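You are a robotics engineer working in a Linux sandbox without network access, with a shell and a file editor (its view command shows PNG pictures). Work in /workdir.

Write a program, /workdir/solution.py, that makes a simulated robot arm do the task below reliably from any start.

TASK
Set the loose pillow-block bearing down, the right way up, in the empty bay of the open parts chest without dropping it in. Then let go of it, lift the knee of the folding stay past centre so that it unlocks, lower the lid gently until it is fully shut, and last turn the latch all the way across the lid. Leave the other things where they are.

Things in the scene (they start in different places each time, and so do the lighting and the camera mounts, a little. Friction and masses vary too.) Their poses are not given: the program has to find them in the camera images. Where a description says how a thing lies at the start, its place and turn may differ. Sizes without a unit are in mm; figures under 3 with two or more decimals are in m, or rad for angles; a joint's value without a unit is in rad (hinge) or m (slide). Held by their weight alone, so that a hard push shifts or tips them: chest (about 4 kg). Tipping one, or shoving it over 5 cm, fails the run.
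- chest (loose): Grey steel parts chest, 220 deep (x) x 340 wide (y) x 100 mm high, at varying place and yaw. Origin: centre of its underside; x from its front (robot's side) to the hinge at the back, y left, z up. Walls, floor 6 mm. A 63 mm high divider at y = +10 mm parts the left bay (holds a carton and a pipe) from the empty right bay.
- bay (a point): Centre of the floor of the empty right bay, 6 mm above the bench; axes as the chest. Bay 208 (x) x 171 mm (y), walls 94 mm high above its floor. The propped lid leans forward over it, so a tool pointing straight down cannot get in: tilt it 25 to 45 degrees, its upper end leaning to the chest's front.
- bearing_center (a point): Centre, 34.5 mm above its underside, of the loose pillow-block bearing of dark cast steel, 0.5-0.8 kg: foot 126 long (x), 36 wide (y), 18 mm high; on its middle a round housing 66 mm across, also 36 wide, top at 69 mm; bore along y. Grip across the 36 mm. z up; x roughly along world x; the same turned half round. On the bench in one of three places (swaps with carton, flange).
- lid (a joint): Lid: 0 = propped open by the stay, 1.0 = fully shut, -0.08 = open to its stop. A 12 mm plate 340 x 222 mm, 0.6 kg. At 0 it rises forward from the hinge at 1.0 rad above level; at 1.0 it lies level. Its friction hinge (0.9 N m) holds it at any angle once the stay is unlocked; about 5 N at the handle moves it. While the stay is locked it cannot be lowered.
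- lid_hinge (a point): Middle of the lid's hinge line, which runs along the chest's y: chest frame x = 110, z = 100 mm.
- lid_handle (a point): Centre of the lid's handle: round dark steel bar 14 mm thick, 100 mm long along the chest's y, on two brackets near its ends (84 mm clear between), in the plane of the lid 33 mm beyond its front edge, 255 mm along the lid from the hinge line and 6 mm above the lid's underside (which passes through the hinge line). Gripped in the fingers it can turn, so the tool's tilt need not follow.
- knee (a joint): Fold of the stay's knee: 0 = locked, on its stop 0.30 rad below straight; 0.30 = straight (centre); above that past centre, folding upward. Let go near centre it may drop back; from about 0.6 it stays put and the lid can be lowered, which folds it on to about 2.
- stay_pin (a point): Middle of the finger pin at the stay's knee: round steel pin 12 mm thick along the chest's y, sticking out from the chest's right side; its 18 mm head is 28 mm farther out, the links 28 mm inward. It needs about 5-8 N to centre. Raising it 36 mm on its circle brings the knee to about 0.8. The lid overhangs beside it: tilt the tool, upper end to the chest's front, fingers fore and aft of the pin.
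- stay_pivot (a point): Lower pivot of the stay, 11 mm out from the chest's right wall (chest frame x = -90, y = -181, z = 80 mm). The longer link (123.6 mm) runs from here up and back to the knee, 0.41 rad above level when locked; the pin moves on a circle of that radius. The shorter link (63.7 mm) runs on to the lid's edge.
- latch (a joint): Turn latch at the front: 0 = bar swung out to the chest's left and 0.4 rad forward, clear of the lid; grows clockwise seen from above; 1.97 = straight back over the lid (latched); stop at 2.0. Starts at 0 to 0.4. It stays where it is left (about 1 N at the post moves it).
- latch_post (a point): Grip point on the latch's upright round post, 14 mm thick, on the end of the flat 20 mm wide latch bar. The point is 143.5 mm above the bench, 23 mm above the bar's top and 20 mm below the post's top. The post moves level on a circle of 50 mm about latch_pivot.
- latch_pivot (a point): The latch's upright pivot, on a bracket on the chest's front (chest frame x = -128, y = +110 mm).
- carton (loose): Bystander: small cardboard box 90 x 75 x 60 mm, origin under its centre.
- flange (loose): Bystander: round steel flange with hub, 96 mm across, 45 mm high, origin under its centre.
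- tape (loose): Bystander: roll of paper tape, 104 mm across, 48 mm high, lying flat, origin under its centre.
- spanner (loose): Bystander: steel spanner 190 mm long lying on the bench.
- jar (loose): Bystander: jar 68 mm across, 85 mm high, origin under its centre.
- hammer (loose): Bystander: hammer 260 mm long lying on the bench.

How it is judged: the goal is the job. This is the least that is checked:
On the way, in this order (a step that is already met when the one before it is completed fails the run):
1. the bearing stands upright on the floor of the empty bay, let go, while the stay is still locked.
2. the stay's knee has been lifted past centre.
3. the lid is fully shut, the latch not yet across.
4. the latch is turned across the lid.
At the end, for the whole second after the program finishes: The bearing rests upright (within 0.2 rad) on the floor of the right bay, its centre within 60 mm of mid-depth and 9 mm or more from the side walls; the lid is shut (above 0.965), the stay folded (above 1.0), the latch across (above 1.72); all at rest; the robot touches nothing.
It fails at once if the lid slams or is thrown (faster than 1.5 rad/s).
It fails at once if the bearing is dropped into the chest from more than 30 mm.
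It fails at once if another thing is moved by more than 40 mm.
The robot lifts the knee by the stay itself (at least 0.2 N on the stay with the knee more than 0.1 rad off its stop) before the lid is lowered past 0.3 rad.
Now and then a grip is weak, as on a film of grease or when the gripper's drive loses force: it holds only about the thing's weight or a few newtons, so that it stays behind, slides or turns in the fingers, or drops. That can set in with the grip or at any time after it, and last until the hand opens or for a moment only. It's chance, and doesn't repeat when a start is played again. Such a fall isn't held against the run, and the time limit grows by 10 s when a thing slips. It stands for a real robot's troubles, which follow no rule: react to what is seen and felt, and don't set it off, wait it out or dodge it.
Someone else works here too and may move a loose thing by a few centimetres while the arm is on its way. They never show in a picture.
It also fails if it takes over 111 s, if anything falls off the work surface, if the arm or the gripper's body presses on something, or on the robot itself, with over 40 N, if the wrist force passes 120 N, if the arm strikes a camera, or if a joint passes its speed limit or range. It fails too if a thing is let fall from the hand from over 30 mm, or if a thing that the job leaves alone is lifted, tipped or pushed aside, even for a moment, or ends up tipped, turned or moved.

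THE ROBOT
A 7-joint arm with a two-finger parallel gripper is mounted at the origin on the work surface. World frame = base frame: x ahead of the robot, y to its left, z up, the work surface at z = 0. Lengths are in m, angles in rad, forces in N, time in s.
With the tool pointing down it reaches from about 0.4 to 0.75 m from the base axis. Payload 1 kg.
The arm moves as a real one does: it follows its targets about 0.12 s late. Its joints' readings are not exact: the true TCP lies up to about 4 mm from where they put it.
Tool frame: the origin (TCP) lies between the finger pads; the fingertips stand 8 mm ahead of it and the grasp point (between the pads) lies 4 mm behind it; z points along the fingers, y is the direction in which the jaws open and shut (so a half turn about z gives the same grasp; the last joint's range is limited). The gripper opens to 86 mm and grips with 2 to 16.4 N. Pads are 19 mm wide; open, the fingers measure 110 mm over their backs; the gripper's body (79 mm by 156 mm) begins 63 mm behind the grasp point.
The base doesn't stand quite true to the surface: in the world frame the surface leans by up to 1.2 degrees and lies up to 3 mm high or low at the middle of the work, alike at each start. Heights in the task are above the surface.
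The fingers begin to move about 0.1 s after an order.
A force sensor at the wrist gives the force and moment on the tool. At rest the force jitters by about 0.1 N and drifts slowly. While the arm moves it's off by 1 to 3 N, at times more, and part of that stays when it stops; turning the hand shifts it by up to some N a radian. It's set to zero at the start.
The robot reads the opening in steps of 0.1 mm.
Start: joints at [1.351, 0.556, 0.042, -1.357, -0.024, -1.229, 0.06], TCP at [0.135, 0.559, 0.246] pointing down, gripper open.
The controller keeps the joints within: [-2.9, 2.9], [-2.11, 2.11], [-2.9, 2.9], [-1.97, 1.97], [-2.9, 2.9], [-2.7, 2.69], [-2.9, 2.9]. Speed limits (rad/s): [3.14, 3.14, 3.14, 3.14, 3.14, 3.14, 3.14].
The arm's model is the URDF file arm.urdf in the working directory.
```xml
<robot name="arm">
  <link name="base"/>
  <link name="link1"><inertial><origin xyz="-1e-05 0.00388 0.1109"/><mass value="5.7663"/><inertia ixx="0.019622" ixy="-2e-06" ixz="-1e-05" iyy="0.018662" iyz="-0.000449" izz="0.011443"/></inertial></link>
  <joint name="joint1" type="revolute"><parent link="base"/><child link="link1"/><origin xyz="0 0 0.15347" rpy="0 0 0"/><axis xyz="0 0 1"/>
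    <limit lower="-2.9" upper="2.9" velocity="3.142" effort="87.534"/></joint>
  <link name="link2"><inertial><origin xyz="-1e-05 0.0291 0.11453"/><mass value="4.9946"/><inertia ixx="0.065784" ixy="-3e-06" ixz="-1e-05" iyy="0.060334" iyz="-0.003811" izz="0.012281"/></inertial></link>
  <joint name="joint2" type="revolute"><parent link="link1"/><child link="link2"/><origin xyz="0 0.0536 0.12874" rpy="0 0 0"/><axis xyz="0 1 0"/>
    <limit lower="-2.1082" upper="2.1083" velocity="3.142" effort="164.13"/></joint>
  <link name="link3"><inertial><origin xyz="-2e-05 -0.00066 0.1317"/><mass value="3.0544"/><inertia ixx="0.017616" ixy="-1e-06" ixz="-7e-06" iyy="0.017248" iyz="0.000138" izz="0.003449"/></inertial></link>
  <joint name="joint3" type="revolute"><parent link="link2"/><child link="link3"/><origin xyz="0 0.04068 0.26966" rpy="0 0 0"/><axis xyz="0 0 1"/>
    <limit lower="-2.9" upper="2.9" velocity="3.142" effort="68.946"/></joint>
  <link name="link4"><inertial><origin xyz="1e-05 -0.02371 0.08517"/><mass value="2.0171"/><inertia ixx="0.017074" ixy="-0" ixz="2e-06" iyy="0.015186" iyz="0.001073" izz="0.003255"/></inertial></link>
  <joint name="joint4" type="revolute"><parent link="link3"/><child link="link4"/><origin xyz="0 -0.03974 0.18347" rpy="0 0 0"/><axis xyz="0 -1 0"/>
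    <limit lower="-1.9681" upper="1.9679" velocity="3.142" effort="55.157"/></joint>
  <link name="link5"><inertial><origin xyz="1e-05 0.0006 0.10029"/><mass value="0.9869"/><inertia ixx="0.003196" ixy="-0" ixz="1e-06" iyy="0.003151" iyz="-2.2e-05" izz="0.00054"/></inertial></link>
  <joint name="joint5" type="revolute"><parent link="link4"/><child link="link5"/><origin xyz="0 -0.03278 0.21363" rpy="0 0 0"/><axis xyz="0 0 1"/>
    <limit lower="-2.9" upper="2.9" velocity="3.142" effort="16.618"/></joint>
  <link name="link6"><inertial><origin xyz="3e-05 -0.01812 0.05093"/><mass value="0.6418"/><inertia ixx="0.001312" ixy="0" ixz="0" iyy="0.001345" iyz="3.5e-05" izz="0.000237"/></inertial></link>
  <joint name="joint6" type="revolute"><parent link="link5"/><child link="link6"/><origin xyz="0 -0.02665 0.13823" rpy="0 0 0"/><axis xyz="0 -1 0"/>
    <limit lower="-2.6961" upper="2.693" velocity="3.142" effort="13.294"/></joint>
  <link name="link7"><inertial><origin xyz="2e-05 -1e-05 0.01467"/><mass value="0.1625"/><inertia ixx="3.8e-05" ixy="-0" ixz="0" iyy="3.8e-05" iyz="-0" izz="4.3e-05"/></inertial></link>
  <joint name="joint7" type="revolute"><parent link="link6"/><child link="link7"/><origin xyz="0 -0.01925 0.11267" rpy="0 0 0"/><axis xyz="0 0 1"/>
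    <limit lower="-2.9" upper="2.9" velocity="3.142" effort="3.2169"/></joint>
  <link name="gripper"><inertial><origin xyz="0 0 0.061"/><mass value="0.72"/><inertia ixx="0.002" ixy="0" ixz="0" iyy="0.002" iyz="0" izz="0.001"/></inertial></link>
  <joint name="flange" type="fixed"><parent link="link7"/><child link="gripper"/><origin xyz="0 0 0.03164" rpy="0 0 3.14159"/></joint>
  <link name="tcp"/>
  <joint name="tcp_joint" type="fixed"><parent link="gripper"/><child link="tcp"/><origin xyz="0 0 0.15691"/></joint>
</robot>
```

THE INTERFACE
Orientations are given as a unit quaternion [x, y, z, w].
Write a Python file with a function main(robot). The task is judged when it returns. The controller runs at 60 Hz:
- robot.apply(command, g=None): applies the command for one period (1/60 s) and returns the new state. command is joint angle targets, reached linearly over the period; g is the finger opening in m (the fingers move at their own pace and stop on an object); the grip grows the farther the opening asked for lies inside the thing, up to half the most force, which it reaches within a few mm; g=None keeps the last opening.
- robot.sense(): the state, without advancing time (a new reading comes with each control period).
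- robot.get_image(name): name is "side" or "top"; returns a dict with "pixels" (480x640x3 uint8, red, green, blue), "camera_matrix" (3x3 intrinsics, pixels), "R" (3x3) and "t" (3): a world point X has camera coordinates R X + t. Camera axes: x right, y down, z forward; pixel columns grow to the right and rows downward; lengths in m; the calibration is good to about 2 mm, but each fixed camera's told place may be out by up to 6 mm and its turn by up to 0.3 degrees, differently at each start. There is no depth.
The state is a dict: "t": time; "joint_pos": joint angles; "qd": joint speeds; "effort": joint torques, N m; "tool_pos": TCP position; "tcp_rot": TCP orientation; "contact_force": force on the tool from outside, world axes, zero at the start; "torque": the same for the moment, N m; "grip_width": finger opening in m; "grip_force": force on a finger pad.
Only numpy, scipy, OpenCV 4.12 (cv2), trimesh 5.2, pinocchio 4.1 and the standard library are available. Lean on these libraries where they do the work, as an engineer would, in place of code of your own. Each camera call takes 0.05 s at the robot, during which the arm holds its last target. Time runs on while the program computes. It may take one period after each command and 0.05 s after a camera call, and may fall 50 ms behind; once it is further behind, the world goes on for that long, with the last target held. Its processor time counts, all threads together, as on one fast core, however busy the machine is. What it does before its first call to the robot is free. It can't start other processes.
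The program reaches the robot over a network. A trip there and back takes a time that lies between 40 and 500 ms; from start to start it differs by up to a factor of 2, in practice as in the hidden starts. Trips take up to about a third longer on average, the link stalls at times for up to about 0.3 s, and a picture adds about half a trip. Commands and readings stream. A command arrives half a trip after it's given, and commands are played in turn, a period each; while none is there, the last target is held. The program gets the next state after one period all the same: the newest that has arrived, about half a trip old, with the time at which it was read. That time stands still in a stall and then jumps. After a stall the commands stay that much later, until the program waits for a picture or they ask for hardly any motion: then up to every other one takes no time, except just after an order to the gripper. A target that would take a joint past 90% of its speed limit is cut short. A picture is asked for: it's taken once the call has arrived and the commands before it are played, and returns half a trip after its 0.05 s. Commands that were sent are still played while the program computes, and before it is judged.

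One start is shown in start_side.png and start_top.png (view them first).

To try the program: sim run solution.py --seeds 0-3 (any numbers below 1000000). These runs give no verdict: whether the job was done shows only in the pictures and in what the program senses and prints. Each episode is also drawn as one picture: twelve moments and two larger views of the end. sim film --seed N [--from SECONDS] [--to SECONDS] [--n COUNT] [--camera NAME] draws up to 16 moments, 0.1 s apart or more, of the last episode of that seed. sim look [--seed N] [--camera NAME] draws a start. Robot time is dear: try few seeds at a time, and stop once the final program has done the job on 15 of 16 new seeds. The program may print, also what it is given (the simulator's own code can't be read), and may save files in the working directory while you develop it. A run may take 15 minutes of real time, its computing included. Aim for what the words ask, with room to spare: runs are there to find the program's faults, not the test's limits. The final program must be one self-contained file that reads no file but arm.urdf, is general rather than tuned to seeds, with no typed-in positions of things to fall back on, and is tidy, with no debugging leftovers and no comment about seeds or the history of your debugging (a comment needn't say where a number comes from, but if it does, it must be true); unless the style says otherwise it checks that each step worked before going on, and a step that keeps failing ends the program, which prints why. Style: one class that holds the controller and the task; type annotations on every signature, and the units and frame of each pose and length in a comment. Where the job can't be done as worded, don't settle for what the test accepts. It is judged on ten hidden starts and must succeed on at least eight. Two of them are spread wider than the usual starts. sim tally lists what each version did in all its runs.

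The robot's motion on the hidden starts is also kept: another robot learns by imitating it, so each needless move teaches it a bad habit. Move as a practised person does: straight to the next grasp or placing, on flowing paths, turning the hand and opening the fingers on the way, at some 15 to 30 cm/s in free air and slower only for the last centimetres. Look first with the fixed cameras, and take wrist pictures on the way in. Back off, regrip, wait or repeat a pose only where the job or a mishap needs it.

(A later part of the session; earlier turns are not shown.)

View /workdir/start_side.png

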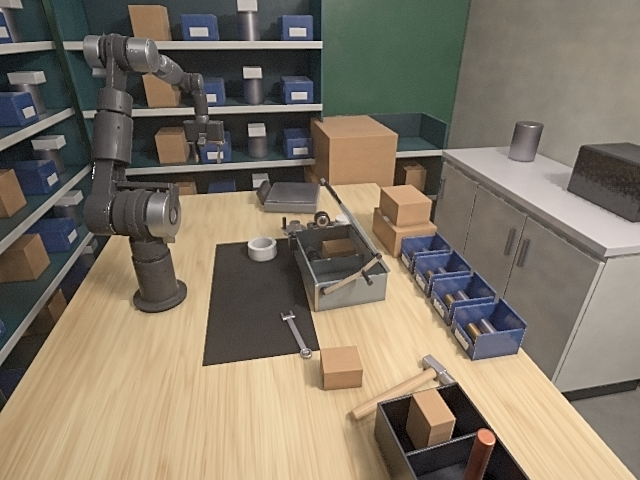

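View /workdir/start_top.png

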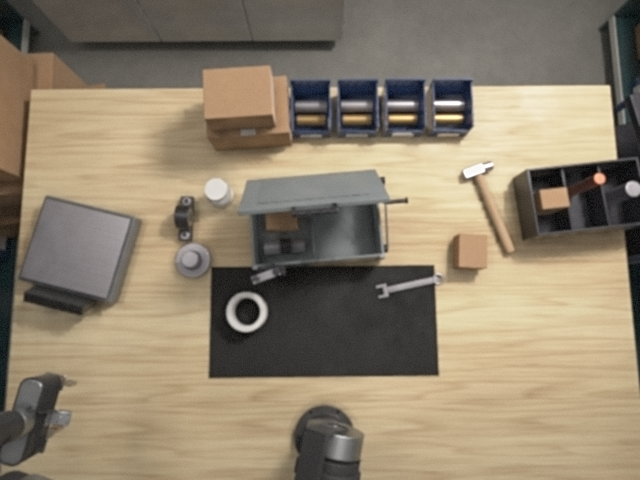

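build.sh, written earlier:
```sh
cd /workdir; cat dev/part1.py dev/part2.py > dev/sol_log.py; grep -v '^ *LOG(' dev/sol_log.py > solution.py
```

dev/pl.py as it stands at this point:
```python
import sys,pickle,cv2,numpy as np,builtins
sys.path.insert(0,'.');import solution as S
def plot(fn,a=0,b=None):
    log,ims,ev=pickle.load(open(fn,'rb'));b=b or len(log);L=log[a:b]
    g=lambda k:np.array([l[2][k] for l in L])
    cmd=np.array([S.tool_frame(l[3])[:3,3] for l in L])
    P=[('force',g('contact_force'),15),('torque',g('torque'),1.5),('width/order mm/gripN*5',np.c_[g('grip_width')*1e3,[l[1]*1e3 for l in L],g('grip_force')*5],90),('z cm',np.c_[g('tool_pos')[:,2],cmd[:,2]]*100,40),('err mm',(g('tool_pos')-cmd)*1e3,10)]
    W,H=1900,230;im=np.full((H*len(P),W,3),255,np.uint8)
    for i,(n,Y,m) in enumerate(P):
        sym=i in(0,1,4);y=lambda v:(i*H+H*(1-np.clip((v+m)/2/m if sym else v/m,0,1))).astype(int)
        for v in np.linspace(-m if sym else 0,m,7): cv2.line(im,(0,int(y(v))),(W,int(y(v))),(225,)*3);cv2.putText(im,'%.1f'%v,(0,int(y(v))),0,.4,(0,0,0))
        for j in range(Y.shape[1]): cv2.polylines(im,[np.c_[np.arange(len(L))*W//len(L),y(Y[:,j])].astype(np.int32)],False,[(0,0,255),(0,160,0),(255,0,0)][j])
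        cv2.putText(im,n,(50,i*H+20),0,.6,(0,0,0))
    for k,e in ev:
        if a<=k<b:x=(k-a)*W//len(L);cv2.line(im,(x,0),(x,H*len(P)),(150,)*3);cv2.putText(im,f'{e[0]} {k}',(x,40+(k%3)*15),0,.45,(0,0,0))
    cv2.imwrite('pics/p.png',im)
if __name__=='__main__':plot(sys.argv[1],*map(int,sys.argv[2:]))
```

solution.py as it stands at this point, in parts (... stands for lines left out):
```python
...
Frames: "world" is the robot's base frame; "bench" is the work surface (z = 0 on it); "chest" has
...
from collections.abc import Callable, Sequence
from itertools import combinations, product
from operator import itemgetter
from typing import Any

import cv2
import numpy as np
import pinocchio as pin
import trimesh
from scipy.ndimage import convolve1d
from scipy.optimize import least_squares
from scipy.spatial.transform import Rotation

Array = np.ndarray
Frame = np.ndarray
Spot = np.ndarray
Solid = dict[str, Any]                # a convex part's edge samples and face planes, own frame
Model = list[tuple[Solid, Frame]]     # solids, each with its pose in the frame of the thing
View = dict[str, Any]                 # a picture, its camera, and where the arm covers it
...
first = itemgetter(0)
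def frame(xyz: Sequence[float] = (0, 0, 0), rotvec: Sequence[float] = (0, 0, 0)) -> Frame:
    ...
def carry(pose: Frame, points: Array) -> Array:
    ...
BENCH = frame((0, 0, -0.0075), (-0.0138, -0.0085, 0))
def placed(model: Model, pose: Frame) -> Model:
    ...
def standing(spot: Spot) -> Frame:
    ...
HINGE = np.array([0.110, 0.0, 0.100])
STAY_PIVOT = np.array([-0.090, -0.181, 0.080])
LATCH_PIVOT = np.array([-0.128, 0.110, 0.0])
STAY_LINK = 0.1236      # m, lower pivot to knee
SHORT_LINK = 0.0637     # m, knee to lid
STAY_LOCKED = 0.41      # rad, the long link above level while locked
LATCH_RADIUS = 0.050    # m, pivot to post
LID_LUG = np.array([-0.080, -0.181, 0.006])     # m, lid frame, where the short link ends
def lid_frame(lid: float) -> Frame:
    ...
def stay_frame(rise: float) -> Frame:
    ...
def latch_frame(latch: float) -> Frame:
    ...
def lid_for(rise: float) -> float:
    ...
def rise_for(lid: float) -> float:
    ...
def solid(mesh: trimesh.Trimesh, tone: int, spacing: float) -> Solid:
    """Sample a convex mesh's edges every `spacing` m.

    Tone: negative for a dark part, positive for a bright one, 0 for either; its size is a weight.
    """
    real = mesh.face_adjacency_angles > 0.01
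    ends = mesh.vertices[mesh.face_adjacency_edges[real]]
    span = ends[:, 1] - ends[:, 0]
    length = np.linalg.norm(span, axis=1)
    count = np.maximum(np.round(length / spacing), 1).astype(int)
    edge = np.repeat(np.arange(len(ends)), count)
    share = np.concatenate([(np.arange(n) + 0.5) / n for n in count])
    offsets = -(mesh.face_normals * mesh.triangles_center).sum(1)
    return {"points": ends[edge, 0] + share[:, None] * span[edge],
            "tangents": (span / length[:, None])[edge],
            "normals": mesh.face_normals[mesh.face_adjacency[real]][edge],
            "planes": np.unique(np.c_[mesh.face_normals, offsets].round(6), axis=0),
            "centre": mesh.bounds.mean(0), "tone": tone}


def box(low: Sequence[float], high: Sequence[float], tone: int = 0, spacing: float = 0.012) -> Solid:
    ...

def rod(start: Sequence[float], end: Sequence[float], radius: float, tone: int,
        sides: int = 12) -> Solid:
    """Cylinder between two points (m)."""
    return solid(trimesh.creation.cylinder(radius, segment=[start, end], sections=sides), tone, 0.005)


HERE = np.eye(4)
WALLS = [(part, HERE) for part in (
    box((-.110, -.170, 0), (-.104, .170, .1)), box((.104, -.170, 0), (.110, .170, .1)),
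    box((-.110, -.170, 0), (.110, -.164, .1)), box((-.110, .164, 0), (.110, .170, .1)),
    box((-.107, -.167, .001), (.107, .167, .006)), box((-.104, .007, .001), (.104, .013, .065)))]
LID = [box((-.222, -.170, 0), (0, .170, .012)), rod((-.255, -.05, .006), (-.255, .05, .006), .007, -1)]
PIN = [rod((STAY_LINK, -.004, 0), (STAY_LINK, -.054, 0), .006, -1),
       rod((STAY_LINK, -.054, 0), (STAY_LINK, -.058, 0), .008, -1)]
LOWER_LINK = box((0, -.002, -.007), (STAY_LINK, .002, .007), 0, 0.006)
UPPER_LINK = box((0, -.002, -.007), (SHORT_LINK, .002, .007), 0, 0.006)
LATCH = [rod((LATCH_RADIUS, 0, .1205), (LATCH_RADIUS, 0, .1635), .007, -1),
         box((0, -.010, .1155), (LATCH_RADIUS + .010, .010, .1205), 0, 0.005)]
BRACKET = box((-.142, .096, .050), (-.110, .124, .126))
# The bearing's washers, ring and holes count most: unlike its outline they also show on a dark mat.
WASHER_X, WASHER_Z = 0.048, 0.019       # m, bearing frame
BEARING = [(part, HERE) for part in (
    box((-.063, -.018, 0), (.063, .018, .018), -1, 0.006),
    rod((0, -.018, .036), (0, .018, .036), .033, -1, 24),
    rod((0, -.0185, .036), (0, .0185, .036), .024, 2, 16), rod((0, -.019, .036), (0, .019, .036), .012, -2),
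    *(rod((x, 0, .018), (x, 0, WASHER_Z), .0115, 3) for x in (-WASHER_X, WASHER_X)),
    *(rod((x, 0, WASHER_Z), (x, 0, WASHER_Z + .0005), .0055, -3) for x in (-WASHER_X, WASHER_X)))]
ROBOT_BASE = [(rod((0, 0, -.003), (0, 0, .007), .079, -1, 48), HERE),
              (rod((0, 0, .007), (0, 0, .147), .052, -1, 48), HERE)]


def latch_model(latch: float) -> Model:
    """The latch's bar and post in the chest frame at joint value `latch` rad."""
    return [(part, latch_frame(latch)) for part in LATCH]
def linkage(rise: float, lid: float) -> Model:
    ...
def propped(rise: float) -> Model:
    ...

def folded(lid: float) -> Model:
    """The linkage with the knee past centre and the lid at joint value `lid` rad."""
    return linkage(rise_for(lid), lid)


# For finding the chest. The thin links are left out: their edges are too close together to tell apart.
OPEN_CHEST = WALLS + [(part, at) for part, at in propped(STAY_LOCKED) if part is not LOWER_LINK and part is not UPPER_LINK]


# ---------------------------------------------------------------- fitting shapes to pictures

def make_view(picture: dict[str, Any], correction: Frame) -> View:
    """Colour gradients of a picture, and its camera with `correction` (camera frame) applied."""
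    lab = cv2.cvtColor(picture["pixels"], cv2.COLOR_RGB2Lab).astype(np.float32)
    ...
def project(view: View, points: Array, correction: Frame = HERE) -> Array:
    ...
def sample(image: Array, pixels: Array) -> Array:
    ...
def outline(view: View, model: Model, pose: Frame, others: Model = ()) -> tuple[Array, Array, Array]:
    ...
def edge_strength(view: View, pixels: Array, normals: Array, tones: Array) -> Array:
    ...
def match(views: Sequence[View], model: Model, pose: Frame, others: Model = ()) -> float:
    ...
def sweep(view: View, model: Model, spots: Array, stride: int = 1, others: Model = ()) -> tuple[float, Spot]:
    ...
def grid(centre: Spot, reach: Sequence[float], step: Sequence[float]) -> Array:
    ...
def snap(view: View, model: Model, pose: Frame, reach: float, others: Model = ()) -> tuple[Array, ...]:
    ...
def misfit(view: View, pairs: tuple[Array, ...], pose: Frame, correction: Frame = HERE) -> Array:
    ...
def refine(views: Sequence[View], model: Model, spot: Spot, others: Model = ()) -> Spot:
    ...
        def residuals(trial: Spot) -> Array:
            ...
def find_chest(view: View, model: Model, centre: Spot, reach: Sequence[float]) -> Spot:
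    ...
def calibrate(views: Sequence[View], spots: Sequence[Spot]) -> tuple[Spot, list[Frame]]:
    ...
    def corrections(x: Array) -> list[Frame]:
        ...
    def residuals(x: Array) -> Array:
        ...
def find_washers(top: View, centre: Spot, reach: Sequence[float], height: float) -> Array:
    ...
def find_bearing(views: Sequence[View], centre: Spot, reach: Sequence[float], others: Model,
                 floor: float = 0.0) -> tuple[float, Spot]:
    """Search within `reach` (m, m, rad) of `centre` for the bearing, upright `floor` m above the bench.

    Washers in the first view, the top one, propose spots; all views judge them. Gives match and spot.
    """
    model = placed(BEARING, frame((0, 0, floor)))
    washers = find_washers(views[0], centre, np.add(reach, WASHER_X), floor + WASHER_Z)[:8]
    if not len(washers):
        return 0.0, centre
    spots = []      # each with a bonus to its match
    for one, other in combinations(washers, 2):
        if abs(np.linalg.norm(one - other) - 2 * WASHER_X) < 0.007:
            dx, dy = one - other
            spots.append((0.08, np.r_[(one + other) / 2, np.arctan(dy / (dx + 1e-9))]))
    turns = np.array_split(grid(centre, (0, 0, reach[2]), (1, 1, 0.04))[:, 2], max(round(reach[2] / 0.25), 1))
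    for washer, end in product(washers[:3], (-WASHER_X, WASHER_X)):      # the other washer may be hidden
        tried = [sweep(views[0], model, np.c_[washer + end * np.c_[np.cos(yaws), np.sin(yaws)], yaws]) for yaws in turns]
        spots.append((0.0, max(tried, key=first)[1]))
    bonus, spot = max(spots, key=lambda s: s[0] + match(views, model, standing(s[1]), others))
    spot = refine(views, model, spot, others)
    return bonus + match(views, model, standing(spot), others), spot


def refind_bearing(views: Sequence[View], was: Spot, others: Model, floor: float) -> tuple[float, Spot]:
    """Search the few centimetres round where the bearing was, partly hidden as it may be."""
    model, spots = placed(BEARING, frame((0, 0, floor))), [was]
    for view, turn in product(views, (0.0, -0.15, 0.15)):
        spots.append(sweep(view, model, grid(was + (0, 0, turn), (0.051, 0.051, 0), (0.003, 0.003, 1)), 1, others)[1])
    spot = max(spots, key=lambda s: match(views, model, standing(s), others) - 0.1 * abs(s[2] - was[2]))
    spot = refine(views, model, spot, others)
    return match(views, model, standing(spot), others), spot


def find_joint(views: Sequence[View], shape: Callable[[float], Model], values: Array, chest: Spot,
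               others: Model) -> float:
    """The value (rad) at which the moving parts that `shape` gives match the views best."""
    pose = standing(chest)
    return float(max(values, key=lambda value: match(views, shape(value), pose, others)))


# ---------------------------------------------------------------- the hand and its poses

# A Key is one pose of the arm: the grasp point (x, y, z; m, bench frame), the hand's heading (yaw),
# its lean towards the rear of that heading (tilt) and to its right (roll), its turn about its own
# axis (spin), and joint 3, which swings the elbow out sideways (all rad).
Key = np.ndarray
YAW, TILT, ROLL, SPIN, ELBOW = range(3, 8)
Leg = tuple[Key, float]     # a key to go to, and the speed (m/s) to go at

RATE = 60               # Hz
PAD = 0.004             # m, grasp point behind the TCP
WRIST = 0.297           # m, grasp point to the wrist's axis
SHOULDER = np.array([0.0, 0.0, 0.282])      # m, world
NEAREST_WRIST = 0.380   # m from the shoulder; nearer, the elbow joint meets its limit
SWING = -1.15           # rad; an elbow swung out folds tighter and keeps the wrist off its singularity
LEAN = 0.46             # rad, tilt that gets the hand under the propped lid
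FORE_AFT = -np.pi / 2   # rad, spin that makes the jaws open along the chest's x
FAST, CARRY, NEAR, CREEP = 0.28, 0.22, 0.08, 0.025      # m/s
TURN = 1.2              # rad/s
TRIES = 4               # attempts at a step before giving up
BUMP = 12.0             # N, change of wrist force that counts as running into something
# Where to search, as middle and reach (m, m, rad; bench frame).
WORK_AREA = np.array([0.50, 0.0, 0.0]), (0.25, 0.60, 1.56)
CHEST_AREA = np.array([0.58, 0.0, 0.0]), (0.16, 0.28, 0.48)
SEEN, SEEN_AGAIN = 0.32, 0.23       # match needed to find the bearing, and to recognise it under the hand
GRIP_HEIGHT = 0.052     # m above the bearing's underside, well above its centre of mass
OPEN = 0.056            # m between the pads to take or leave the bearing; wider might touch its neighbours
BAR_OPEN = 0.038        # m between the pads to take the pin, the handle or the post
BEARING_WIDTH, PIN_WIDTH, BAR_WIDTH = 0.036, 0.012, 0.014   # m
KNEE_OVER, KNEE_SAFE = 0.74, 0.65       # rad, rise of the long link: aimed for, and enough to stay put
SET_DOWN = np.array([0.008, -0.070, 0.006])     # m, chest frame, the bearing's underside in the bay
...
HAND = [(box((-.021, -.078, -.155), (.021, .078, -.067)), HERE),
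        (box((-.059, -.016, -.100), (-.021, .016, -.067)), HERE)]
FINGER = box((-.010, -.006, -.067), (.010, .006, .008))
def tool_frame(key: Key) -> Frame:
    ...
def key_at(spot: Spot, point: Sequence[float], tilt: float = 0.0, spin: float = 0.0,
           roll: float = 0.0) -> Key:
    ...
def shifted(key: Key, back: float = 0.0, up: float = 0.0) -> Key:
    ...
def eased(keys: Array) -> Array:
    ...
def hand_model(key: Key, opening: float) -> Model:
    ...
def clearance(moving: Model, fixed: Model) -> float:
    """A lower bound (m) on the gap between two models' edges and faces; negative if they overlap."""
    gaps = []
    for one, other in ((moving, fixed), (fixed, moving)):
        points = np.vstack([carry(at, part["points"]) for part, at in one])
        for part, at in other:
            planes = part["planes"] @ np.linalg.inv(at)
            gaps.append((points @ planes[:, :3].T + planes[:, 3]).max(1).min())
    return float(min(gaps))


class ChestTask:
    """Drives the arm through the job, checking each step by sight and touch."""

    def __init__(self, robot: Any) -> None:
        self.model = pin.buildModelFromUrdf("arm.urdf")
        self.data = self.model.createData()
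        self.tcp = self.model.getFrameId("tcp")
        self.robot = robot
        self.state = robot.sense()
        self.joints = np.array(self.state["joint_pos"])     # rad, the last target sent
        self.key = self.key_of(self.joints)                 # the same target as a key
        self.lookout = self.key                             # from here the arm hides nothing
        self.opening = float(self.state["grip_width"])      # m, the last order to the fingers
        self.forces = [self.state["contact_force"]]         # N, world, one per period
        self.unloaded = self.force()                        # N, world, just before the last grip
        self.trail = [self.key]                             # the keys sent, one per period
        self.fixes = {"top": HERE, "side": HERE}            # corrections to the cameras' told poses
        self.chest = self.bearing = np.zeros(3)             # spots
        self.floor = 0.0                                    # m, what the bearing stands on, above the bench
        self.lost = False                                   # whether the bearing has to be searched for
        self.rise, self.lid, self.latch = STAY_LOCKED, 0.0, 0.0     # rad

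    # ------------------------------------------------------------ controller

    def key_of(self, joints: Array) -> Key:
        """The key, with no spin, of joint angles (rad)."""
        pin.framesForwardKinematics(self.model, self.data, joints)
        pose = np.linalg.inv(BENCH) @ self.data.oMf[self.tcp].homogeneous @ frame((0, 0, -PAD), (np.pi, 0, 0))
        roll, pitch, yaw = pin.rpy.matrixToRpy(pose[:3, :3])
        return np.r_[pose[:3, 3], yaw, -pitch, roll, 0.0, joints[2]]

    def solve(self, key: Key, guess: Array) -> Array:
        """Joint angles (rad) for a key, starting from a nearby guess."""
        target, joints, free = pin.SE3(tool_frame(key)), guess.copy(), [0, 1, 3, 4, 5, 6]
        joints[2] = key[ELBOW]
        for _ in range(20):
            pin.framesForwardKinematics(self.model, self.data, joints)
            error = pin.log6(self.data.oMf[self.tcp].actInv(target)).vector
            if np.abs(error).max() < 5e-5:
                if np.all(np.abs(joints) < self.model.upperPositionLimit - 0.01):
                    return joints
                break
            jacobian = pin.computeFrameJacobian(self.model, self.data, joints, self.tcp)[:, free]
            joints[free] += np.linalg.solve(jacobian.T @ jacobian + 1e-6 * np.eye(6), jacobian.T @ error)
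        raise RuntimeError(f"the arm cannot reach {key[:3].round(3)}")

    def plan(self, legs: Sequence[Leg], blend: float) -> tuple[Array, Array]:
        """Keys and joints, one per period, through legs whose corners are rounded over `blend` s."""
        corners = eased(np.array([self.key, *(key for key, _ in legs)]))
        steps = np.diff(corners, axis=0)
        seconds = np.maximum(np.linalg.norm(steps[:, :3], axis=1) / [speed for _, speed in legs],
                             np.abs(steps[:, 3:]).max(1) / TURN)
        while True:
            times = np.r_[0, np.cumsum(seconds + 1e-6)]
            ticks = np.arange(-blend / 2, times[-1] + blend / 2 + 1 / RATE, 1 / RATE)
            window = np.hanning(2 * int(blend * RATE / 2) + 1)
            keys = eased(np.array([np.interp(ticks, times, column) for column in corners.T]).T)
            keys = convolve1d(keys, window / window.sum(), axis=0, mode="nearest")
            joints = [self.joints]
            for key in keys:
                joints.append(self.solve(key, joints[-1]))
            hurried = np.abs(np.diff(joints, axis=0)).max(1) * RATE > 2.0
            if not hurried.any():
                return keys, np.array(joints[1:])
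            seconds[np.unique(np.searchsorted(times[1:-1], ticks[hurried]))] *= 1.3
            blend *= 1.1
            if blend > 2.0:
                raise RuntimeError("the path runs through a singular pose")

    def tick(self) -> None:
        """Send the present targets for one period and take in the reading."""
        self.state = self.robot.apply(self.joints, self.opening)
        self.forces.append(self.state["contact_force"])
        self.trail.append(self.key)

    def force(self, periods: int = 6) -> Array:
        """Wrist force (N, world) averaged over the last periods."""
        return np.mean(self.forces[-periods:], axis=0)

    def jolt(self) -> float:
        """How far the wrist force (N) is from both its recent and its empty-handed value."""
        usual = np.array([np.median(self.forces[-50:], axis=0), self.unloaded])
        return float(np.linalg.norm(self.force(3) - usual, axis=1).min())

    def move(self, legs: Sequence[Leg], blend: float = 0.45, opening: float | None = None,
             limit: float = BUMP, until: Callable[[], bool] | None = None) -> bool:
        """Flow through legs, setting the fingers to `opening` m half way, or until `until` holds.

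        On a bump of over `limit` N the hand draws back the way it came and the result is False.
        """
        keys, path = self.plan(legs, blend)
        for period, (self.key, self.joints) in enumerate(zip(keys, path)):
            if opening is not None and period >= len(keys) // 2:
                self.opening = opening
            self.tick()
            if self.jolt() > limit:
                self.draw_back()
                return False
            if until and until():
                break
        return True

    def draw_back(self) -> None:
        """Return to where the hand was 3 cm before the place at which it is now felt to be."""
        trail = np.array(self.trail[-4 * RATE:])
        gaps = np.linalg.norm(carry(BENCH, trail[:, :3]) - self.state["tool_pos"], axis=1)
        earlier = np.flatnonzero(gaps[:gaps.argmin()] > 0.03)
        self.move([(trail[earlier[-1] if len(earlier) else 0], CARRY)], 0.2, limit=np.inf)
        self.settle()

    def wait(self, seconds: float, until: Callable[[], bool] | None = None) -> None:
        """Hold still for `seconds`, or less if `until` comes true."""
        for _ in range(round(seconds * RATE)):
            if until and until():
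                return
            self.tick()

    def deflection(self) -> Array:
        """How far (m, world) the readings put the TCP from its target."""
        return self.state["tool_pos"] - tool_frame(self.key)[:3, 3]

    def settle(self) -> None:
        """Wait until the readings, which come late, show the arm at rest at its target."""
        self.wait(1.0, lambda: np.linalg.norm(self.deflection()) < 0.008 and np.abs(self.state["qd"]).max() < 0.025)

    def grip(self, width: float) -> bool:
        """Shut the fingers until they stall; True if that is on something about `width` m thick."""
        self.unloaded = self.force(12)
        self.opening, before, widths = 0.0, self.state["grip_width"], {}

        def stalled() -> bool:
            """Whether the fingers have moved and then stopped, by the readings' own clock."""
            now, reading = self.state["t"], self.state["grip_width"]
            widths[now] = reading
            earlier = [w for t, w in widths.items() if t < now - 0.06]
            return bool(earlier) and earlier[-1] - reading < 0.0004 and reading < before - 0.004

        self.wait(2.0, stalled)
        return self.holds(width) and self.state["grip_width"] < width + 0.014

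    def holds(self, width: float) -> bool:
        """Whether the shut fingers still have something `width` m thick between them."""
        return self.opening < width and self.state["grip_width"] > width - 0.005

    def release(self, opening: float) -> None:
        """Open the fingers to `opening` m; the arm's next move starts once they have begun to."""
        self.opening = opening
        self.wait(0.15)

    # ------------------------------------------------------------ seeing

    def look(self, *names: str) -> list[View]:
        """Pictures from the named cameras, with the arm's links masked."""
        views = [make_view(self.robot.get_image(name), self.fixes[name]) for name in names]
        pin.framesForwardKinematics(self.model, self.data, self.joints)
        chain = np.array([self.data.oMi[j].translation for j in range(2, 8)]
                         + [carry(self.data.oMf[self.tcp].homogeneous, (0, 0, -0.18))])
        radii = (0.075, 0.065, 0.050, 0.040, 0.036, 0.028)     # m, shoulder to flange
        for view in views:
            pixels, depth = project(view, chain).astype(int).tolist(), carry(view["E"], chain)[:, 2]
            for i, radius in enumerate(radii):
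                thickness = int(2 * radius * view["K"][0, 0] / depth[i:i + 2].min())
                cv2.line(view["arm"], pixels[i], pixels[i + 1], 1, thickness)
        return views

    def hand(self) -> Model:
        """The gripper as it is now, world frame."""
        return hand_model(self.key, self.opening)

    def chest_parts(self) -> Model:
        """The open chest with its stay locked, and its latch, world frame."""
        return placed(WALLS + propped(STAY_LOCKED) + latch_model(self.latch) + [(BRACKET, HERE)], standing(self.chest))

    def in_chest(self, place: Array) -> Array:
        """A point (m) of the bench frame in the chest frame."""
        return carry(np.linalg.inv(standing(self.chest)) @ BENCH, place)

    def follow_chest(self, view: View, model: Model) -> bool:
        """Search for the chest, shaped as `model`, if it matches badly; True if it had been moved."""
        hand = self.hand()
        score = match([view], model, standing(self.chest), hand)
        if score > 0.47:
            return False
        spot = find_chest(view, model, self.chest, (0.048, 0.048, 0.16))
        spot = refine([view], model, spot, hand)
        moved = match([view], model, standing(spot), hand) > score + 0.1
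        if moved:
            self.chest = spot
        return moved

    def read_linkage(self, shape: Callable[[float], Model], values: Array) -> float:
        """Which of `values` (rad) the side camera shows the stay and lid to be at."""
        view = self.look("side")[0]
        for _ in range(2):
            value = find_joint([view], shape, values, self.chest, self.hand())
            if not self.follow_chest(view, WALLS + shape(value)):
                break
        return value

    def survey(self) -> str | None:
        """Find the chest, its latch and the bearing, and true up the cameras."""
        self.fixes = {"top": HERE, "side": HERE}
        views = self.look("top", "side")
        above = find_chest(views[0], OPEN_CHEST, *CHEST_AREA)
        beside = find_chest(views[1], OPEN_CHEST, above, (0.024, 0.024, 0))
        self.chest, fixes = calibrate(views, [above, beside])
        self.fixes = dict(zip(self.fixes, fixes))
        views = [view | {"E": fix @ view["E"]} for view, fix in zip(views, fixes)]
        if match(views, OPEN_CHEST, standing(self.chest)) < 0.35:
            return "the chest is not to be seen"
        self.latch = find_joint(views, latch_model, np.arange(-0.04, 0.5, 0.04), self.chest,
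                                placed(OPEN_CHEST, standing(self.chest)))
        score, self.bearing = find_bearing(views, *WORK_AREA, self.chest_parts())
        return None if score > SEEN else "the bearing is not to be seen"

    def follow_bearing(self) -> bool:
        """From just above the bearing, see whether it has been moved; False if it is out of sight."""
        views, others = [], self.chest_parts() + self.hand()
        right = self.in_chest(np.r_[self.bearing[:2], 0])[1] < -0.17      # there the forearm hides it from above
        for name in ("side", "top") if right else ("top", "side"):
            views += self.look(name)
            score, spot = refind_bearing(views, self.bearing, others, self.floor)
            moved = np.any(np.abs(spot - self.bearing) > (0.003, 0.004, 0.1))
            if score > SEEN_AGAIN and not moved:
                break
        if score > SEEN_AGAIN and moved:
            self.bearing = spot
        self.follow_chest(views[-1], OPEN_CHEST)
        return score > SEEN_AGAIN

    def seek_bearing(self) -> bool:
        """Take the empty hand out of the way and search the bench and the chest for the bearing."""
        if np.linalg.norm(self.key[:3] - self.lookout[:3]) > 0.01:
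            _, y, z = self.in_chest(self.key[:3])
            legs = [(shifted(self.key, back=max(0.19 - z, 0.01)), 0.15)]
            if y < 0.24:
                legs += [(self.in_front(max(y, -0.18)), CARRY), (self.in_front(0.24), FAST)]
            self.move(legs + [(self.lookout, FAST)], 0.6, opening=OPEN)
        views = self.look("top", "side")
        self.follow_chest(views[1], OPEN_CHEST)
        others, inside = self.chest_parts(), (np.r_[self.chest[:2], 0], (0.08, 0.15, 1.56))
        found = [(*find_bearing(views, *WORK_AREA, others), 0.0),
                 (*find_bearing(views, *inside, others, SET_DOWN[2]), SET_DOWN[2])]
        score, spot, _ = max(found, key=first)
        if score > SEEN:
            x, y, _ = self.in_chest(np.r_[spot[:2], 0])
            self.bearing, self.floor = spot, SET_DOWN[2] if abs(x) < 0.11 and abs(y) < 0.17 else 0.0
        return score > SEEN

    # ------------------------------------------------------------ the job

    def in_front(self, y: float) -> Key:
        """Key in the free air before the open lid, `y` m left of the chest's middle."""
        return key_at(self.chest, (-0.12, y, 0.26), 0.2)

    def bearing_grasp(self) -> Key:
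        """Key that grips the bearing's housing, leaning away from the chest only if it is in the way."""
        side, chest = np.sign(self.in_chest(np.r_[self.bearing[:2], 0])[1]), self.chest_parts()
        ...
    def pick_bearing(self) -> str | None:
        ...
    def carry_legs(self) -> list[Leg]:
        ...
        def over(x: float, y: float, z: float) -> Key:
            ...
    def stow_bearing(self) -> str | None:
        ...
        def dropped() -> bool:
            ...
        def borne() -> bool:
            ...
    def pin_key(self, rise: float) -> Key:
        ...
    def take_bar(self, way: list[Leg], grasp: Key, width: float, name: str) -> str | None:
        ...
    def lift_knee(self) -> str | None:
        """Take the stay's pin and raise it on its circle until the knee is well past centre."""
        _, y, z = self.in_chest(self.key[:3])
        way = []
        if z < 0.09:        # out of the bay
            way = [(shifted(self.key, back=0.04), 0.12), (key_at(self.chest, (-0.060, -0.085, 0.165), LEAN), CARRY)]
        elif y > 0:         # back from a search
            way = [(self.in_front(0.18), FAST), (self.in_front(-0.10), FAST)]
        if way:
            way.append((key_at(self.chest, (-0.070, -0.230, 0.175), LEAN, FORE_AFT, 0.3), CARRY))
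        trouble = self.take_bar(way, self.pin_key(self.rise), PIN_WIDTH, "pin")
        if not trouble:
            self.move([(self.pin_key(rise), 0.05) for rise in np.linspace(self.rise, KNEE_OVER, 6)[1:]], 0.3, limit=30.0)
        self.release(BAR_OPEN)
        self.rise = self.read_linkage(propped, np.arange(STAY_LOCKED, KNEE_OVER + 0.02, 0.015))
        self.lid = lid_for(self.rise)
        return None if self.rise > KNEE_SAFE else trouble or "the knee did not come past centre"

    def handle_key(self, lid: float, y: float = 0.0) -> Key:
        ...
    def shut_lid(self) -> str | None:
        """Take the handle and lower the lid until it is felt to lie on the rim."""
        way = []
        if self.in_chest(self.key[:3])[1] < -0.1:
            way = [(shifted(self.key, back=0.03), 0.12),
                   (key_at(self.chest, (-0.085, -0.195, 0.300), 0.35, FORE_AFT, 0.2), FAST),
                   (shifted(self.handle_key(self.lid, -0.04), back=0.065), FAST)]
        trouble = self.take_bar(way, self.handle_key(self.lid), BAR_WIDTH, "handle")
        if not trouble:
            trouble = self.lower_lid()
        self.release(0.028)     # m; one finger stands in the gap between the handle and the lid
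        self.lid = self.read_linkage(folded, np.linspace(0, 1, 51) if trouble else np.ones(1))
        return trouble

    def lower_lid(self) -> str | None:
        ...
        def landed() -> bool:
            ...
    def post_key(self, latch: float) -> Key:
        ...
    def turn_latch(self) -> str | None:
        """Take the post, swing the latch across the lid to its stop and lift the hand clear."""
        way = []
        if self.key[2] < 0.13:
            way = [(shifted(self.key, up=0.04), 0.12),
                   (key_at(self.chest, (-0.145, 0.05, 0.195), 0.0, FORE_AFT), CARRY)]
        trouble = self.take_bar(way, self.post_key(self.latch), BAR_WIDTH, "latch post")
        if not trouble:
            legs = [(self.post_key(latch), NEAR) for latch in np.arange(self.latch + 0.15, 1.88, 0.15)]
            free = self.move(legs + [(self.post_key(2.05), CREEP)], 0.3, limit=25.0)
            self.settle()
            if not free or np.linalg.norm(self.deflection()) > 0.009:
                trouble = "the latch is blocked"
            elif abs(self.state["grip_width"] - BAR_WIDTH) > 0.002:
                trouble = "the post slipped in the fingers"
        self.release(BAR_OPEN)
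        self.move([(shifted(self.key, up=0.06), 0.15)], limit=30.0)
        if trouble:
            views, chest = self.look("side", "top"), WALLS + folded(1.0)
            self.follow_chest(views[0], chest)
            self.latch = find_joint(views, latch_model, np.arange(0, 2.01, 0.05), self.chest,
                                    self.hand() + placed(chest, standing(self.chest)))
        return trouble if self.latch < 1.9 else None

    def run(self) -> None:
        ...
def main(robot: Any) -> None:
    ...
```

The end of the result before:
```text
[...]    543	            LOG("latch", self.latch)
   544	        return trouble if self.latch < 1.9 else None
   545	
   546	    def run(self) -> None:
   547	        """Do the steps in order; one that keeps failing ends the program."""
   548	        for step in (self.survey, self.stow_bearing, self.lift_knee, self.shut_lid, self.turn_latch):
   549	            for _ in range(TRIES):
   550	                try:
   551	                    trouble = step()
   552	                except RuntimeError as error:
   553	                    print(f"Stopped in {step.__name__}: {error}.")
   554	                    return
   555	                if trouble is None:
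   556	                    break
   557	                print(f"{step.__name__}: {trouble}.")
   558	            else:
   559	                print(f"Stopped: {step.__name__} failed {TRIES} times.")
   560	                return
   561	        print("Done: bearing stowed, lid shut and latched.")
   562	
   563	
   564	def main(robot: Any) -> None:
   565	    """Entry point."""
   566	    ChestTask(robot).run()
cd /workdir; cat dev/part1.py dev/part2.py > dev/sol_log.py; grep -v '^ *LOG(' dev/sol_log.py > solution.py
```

```bash
cd /workdir && cp -r dev dev_backup 2>/dev/null; python3 - <<'E'
import re
p1=open('dev/part1.py').read(); p2=open('dev/part2.py').read()
def rep(s,a,b):
    assert s.count(a)==1,(a,s.count(a)); return s.replace(a,b)
p1=rep(p1,'''            "centre": mesh.bounds.mean(0), "tone": tone}''','''            "tone": tone}''')
p1=rep(p1,'''HERE = np.eye(4)
WALLS =''','''HERE = np.eye(4)
# m, chest frame: the four walls, the floor and the divider; the latch's bracket.
WALLS =''')
p1=rep(p1,'''LID = [box(''','''BRACKET = box((-.142, .096, .050), (-.110, .124, .126))
# m, lid frame: the plate and the handle.
LID = [box(''')
p1=rep(p1,'''PIN = [rod((STAY''','''# m, each link's own frame (x along it): the finger pin with its head, and the two links.
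PIN = [rod((STAY''')
p1=rep(p1,'''LATCH = [rod(''','''# m, latch frame: the post and the bar.
LATCH = [rod(''')
p1=rep(p1,'''BRACKET = box((-.142, .096, .050), (-.110, .124, .126))
# The bearing's washers, ring and holes count most: unlike its outline they also show on a dark mat.
WASHER_X, WASHER_Z = 0.048, 0.019       # m, bearing frame
''','''# m, bearing frame (origin under its centre): foot, housing, ring, bore, washers and bolt holes.
# The washers, ring and holes count most: unlike the outline they also show on a dark mat.
WASHER_X, WASHER_Z = 0.048, 0.019
''')
p1=rep(p1,'''ROBOT_BASE = [''','''# m, world: the robot's foot plate and column.
ROBOT_BASE = [''')
p1=rep(p1,'''OPEN_CHEST = WALLS + [(part, at) for part, at in propped(STAY_LOCKED) if part is not LOWER_LINK and part is not UPPER_LINK]''',
'''OPEN_CHEST = WALLS + [(part, at) for part, at in propped(STAY_LOCKED)
                      if part is not LOWER_LINK and part is not UPPER_LINK]''')
p1=rep(p1,'''        tried = [sweep(views[0], model, np.c_[washer + end * np.c_[np.cos(yaws), np.sin(yaws)], yaws]) for yaws in turns]''',
'''        tried = [sweep(views[0], model, np.c_[washer + end * np.c_[np.cos(yaws), np.sin(yaws)], yaws])
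                 for yaws in turns]''')
p1=rep(p1,'''        spots.append(sweep(view, model, grid(was + (0, 0, turn), (0.051, 0.051, 0), (0.003, 0.003, 1)), 1, others)[1])''',
'''        nearby = grid(was + (0, 0, turn), (0.051, 0.051, 0), (0.003, 0.003, 1))
        spots.append(sweep(view, model, nearby, 1, others)[1])''')
p1=rep(p1,'''    """Search the few centimetres round where the bearing was, partly hidden as it may be."""''',
'''    """Search the few centimetres round where the bearing was, `floor` m above the bench: match and spot."""''')
p2=rep(p2,'''FAST, CARRY, NEAR, CREEP = 0.28, 0.22, 0.08, 0.025      # m/s
TURN = 1.2              # rad/s''','''FAST, STEADY, NEAR, CREEP = 0.28, 0.22, 0.08, 0.025     # m/s: in the open, by the chest, closing in, touching
TURN = 1.2              # rad/s, the hand's fastest turn''')
p2=re.sub(r'\bCARRY\b','STEADY',p2)
p2=rep(p2,'''        self.wait(1.0, lambda: np.linalg.norm(self.deflection()) < 0.008 and np.abs(self.state["qd"]).max() < 0.025)''',
'''        self.wait(1.0, lambda: np.linalg.norm(self.deflection()) < 0.008
                  and np.abs(self.state["qd"]).max() < 0.025)''')
p2=rep(p2,'''        return placed(WALLS + propped(STAY_LOCKED) + latch_model(self.latch) + [(BRACKET, HERE)], standing(self.chest))''',
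'''        parts = WALLS + propped(STAY_LOCKED) + latch_model(self.latch) + [(BRACKET, HERE)]
        return placed(parts, standing(self.chest))''')
p2=rep(p2,'''            way = [(shifted(self.key, back=0.04), 0.12), (key_at(self.chest, (-0.060, -0.085, 0.165), LEAN), STEADY)]''',
'''            way = [(shifted(self.key, back=0.04), 0.12),
                   (key_at(self.chest, (-0.060, -0.085, 0.165), LEAN), STEADY)]''')
p2=rep(p2,'''            self.move([(self.pin_key(rise), 0.05) for rise in np.linspace(self.rise, KNEE_OVER, 6)[1:]], 0.3, limit=30.0)''',
'''            arc = [(self.pin_key(rise), 0.05) for rise in np.linspace(self.rise, KNEE_OVER, 6)[1:]]
            trouble = None if self.move(arc, 0.3, limit=30.0) else "the stay is blocked"''')
p2=rep(p2,'''        self.lid = self.read_linkage(folded, np.linspace(0, 1, 51) if trouble else np.ones(1))
''','''        if trouble:
            self.lid = self.read_linkage(folded, np.linspace(0, 1, 51))
        else:
            self.follow_chest(self.look("side")[0], WALLS + folded(1.0))
''')
p2=rep(p2,'''# A Key is one pose''','''# Points given to key_at are in m in the frame of the thing; the figure after a leg's key is in m/s.
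# A Key is one pose''') if False else p2
p2=rep(p2,'''    # ------------------------------------------------------------ the job
''','''    # ------------------------------------------------------------ the job
    # Each step gives None if it worked, or else what went wrong. Points and x, y, z are in m in the
    # chest frame unless said otherwise; the figure after a leg's key is its speed in m/s.
''')
p1=re.sub(r'(?<![\w_.])carry\(', 'transform(', p1); p2=re.sub(r'(?<![\w_.])carry\(', 'transform(', p2)
p1=p1.replace('import pinocchio as pin','import pinocchio')
p1=re.sub(r'\bpin\.(?=[A-Za-z])','pinocchio.',p1); p2=re.sub(r'\bpin\.(?=[A-Za-z])','pinocchio.',p2)
open('dev/part1.py','w').write(p1); open('dev/part2.py','w').write(p2)
E
sh dev/build.sh; awk 'length>115{print FILENAME":"FNR": "$0}' dev/part1.py dev/part2.py; grep -n "pinocchio" solution.py; grep -n -A1 "transform(" solution.py | grep -B1 '^[0-9]*-' | head -0; cat dev/wrap.py; sim tally | tail -30
```

```text
dev/part2.py:43:     turn = pinocchio.rpy.rpyToMatrix(key[ROLL], -key[TILT], key[YAW]) @ pinocchio.rpy.rpyToMatrix(np.pi, 0, key[SPIN])
15:import pinocchio
34:    return pinocchio.SE3(pinocchio.exp3(np.array(rotvec, float)), np.array(xyz, float)).homogeneous
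198:            "E": correction @ pinocchio.SE3(picture["R"], picture["t"]).homogeneous,
459:    turn = pinocchio.rpy.rpyToMatrix(key[ROLL], -key[TILT], key[YAW]) @ pinocchio.rpy.rpyToMatrix(np.pi, 0, key[SPIN])
460:    return BENCH @ pinocchio.SE3(turn, key[:3] + PAD * turn[:, 2]).homogeneous
507:        self.model = pinocchio.buildModelFromUrdf("arm.urdf")
529:        pinocchio.framesForwardKinematics(self.model, self.data, joints)
531:        roll, pitch, yaw = pinocchio.rpy.matrixToRpy(pose[:3, :3])
536:        target, joints, free = pinocchio.SE3(tool_frame(key)), guess.copy(), [0, 1, 3, 4, 5, 6]
539:            pinocchio.framesForwardKinematics(self.model, self.data, joints)
540:            error = pinocchio.log6(self.data.oMf[self.tcp].actInv(target)).vector
545:            jacobian = pinocchio.computeFrameJacobian(self.model, self.data, joints, self.tcp)[:, free]
658:        pinocchio.framesForwardKinematics(self.model, self.data, self.joints)
import sys,builtins,pickle,time,os,traceback,numpy as np
np.set_printoptions(precision=4,suppress=True,linewidth=170)
sys.path.insert(0,'/workdir/dev');import sol_log as S
class W:
    def __init__(s,r): s.r=r;s.log=[];s.ims=[];s.ev=[];s.t=0;s.task=None;s.fault=None;s.left=None
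    def sense(s): return s.r.sense()
    def apply(s,q,g=None):
        k=s.task;f=s.fault
        if f and s.left is None and g==0 and s.st['grip_force']>5 and f[0](k.in_chest(k.key[:3]),s.st['grip_width']): s.left=f[2];s.w=s.st['grip_width'];print('%.1f FAULT'%s.t)
        if s.left and g==0: s.left-=1;g=s.w+f[1]
        s.st=st=s.r.apply(q,g);s.t=st['t'];s.log.append((q,g,st,s.task.key));return st
    def get_image(s,n):
        im=s.r.get_image(n);k=s.task;s.ims.append((n,im,len(s.log),s.t,k.joints,k.key,k.opening,k.chest,k.bearing,dict(k.fixes),k.lid,k.rise,k.latch));return im
FAULTS=dict(behind=(lambda p,w:w>.03 and p[2]>.053,.003,30),bench=(lambda p,w:w>.03 and p[2]>.15,.004,20),bay=(lambda p,w:w>.03 and abs(p[1]+.07)<.01 and p[2]<.12,.004,20),
  pin=(lambda p,w:w<.013 and p[2]>.134,.002,40),handle=(lambda p,w:.013<w<.02 and p[2]<.2 and abs(p[1])<.02,.002,200),latch=(lambda p,w:.013<w<.02 and p[1]>.1 and p[0]>-.12,.03,200),slide=(lambda p,w:w>.03 and p[2]>.17,.0008,4))
def main(robot,fault=None):
    w=W(robot);w.fault=FAULTS.get(fault)
    def LOG(*a): w.ev.append((len(w.log),a));print('%.1f #%d'%(w.t,len(w.log)),*[round(x,4) if isinstance(x,float) else x for x in a])
    builtins.LOG=LOG
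    try:
        w.task=S.ChestTask(w);w.task.run()
    except Exception: print(traceback.format_exc())
    fn='/workdir/runs/r%d_%d.pkl'%(time.time()%1e6,os.getpid())
    pickle.dump((w.log,w.ims,w.ev),open(fn,'wb'));print(fn)
version 1, dev/grab.py: 12 runs, on seeds 0-11; peak wrist force 0 N, highest fall 0 mm, largest shift of a thing to be left alone 0 mm
version 2, dev/t1.py: 1 runs, on seeds 0; peak wrist force 2 N, highest fall 0 mm, largest shift of a thing to be left alone 0 mm
version 3, dev/wrap.py: 18 runs, on seeds 0,3,5,7-8,12-17,23,34,41,45-46; peak wrist force 39 N, highest fall 0 mm, largest shift of a thing to be left alone 2 mm
version 4, dev/grab.py: 31 runs, on seeds 12,18-47; peak wrist force 0 N, highest fall 0 mm, largest shift of a thing to be left alone 0 mm
version 5, dev/f_behind.py: 2 runs, on seeds 19,24; peak wrist force 17 N, highest fall 0 mm, largest shift of a thing to be left alone 0 mm
version 6, dev/f_bench.py: 1 runs, on seeds 20; peak wrist force 9 N, highest fall 80 mm, largest shift of a thing to be left alone 4 mm
version 7, dev/f_pin.py: 1 runs, on seeds 21; peak wrist force 14 N, highest fall 0 mm, largest shift of a thing to be left alone 0 mm
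version 8, dev/f_handle.py: 1 runs, on seeds 22; peak wrist force 17 N, highest fall 0 mm, largest shift of a thing to be left alone 0 mm
version 9, dev/f_bay.py: 2 runs, on seeds 25; peak wrist force 17 N, highest fall 38 mm, largest shift of a thing to be left alone 0 mm
version 10, dev/f_latch.py: 1 runs, on seeds 26; peak wrist force 14 N, highest fall 0 mm, largest shift of a thing to be left alone 0 mm
version 11, dev/f_slide.py: 1 runs, on seeds 27; peak wrist force 8 N, highest fall 67 mm, largest shift of a thing to be left alone 5 mm
The program as it stands hasn't run.
```

```bash
cd /workdir && python3 - <<'E'
p2=open('dev/part2.py').read()
a='''    turn = pinocchio.rpy.rpyToMatrix(key[ROLL], -key[TILT], key[YAW]) @ pinocchio.rpy.rpyToMatrix(np.pi, 0, key[SPIN])
'''
b='''    lean = pinocchio.rpy.rpyToMatrix(key[ROLL], -key[TILT], key[YAW])
    turn = lean @ pinocchio.rpy.rpyToMatrix(np.pi, 0, key[SPIN])
'''
assert a in p2
open('dev/part2.py','w').write(p2.replace(a,b))
E
sh dev/build.sh; awk 'length>115{print FILENAME":"FNR": "$0}' solution.py; python3 -m pyflakes solution.py 2>&1 | head; python3 -c "import solution"; grep -n "\bpin\b" solution.py; time sim run solution.py --seeds 100-103
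```

```text
140:# m, each link's own frame (x along it): the finger pin with its head, and the two links.
446:BAR_OPEN = 0.038        # m between the pads to take the pin, the handle or the post
861:        """Key that holds the stay's pin, leaning out from the lid, with the long link at `rise` rad."""
872:        """Take the stay's pin and raise it on its circle until the knee is well past centre."""
882:        trouble = self.take_bar(way, self.pin_key(self.rise), PIN_WIDTH, "pin")
seed 100: ran (33.04 s, 0.47 s of it while the program computed)
  peaks (forces smoothed over 0.04 s; joint_speed as a share of its limit): {'wrist_N': 13.18, 'joint_speed': 0.54}
  printed:
    Done: bearing stowed, lid shut and latched.
seed 101: ran (32.47 s, 0.53 s of it while the program computed)
  peaks (forces smoothed over 0.04 s; joint_speed as a share of its limit): {'wrist_N': 14.75, 'joint_speed': 0.36}
  printed:
    Done: bearing stowed, lid shut and latched.
seed 102: ran (31.84 s, 0.6 s of it while the program computed)
  peaks (forces smoothed over 0.04 s; joint_speed as a share of its limit): {'wrist_N': 17.06, 'joint_speed': 0.37}; upsets: ['bearing was moved 26 mm at 2.8 s']
  printed:
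    Done: bearing stowed, lid shut and latched.
seed 103: ran (32.69 s, 0.72 s of it while the program computed)
  peaks (forces smoothed over 0.04 s; joint_speed as a share of its limit): {'wrist_N': 34.86, 'joint_speed': 0.41}; upsets: ['bearing was moved 18 mm at 2.4 s']
  printed:
    shut_lid: the fingers missed the handle.
    Done: bearing stowed, lid shut and latched.
seed 100 drawn, picture: /workdir/pics/film_75_100.png
seed 101 drawn, picture: /workdir/pics/film_75_101.png
seed 102 drawn, picture: /workdir/pics/film_75_102.png
seed 103 drawn, picture: /workdir/pics/film_75_103.png
4 run

real	1m4.391s
user	0m0.044s
sys	0m0.007s
```

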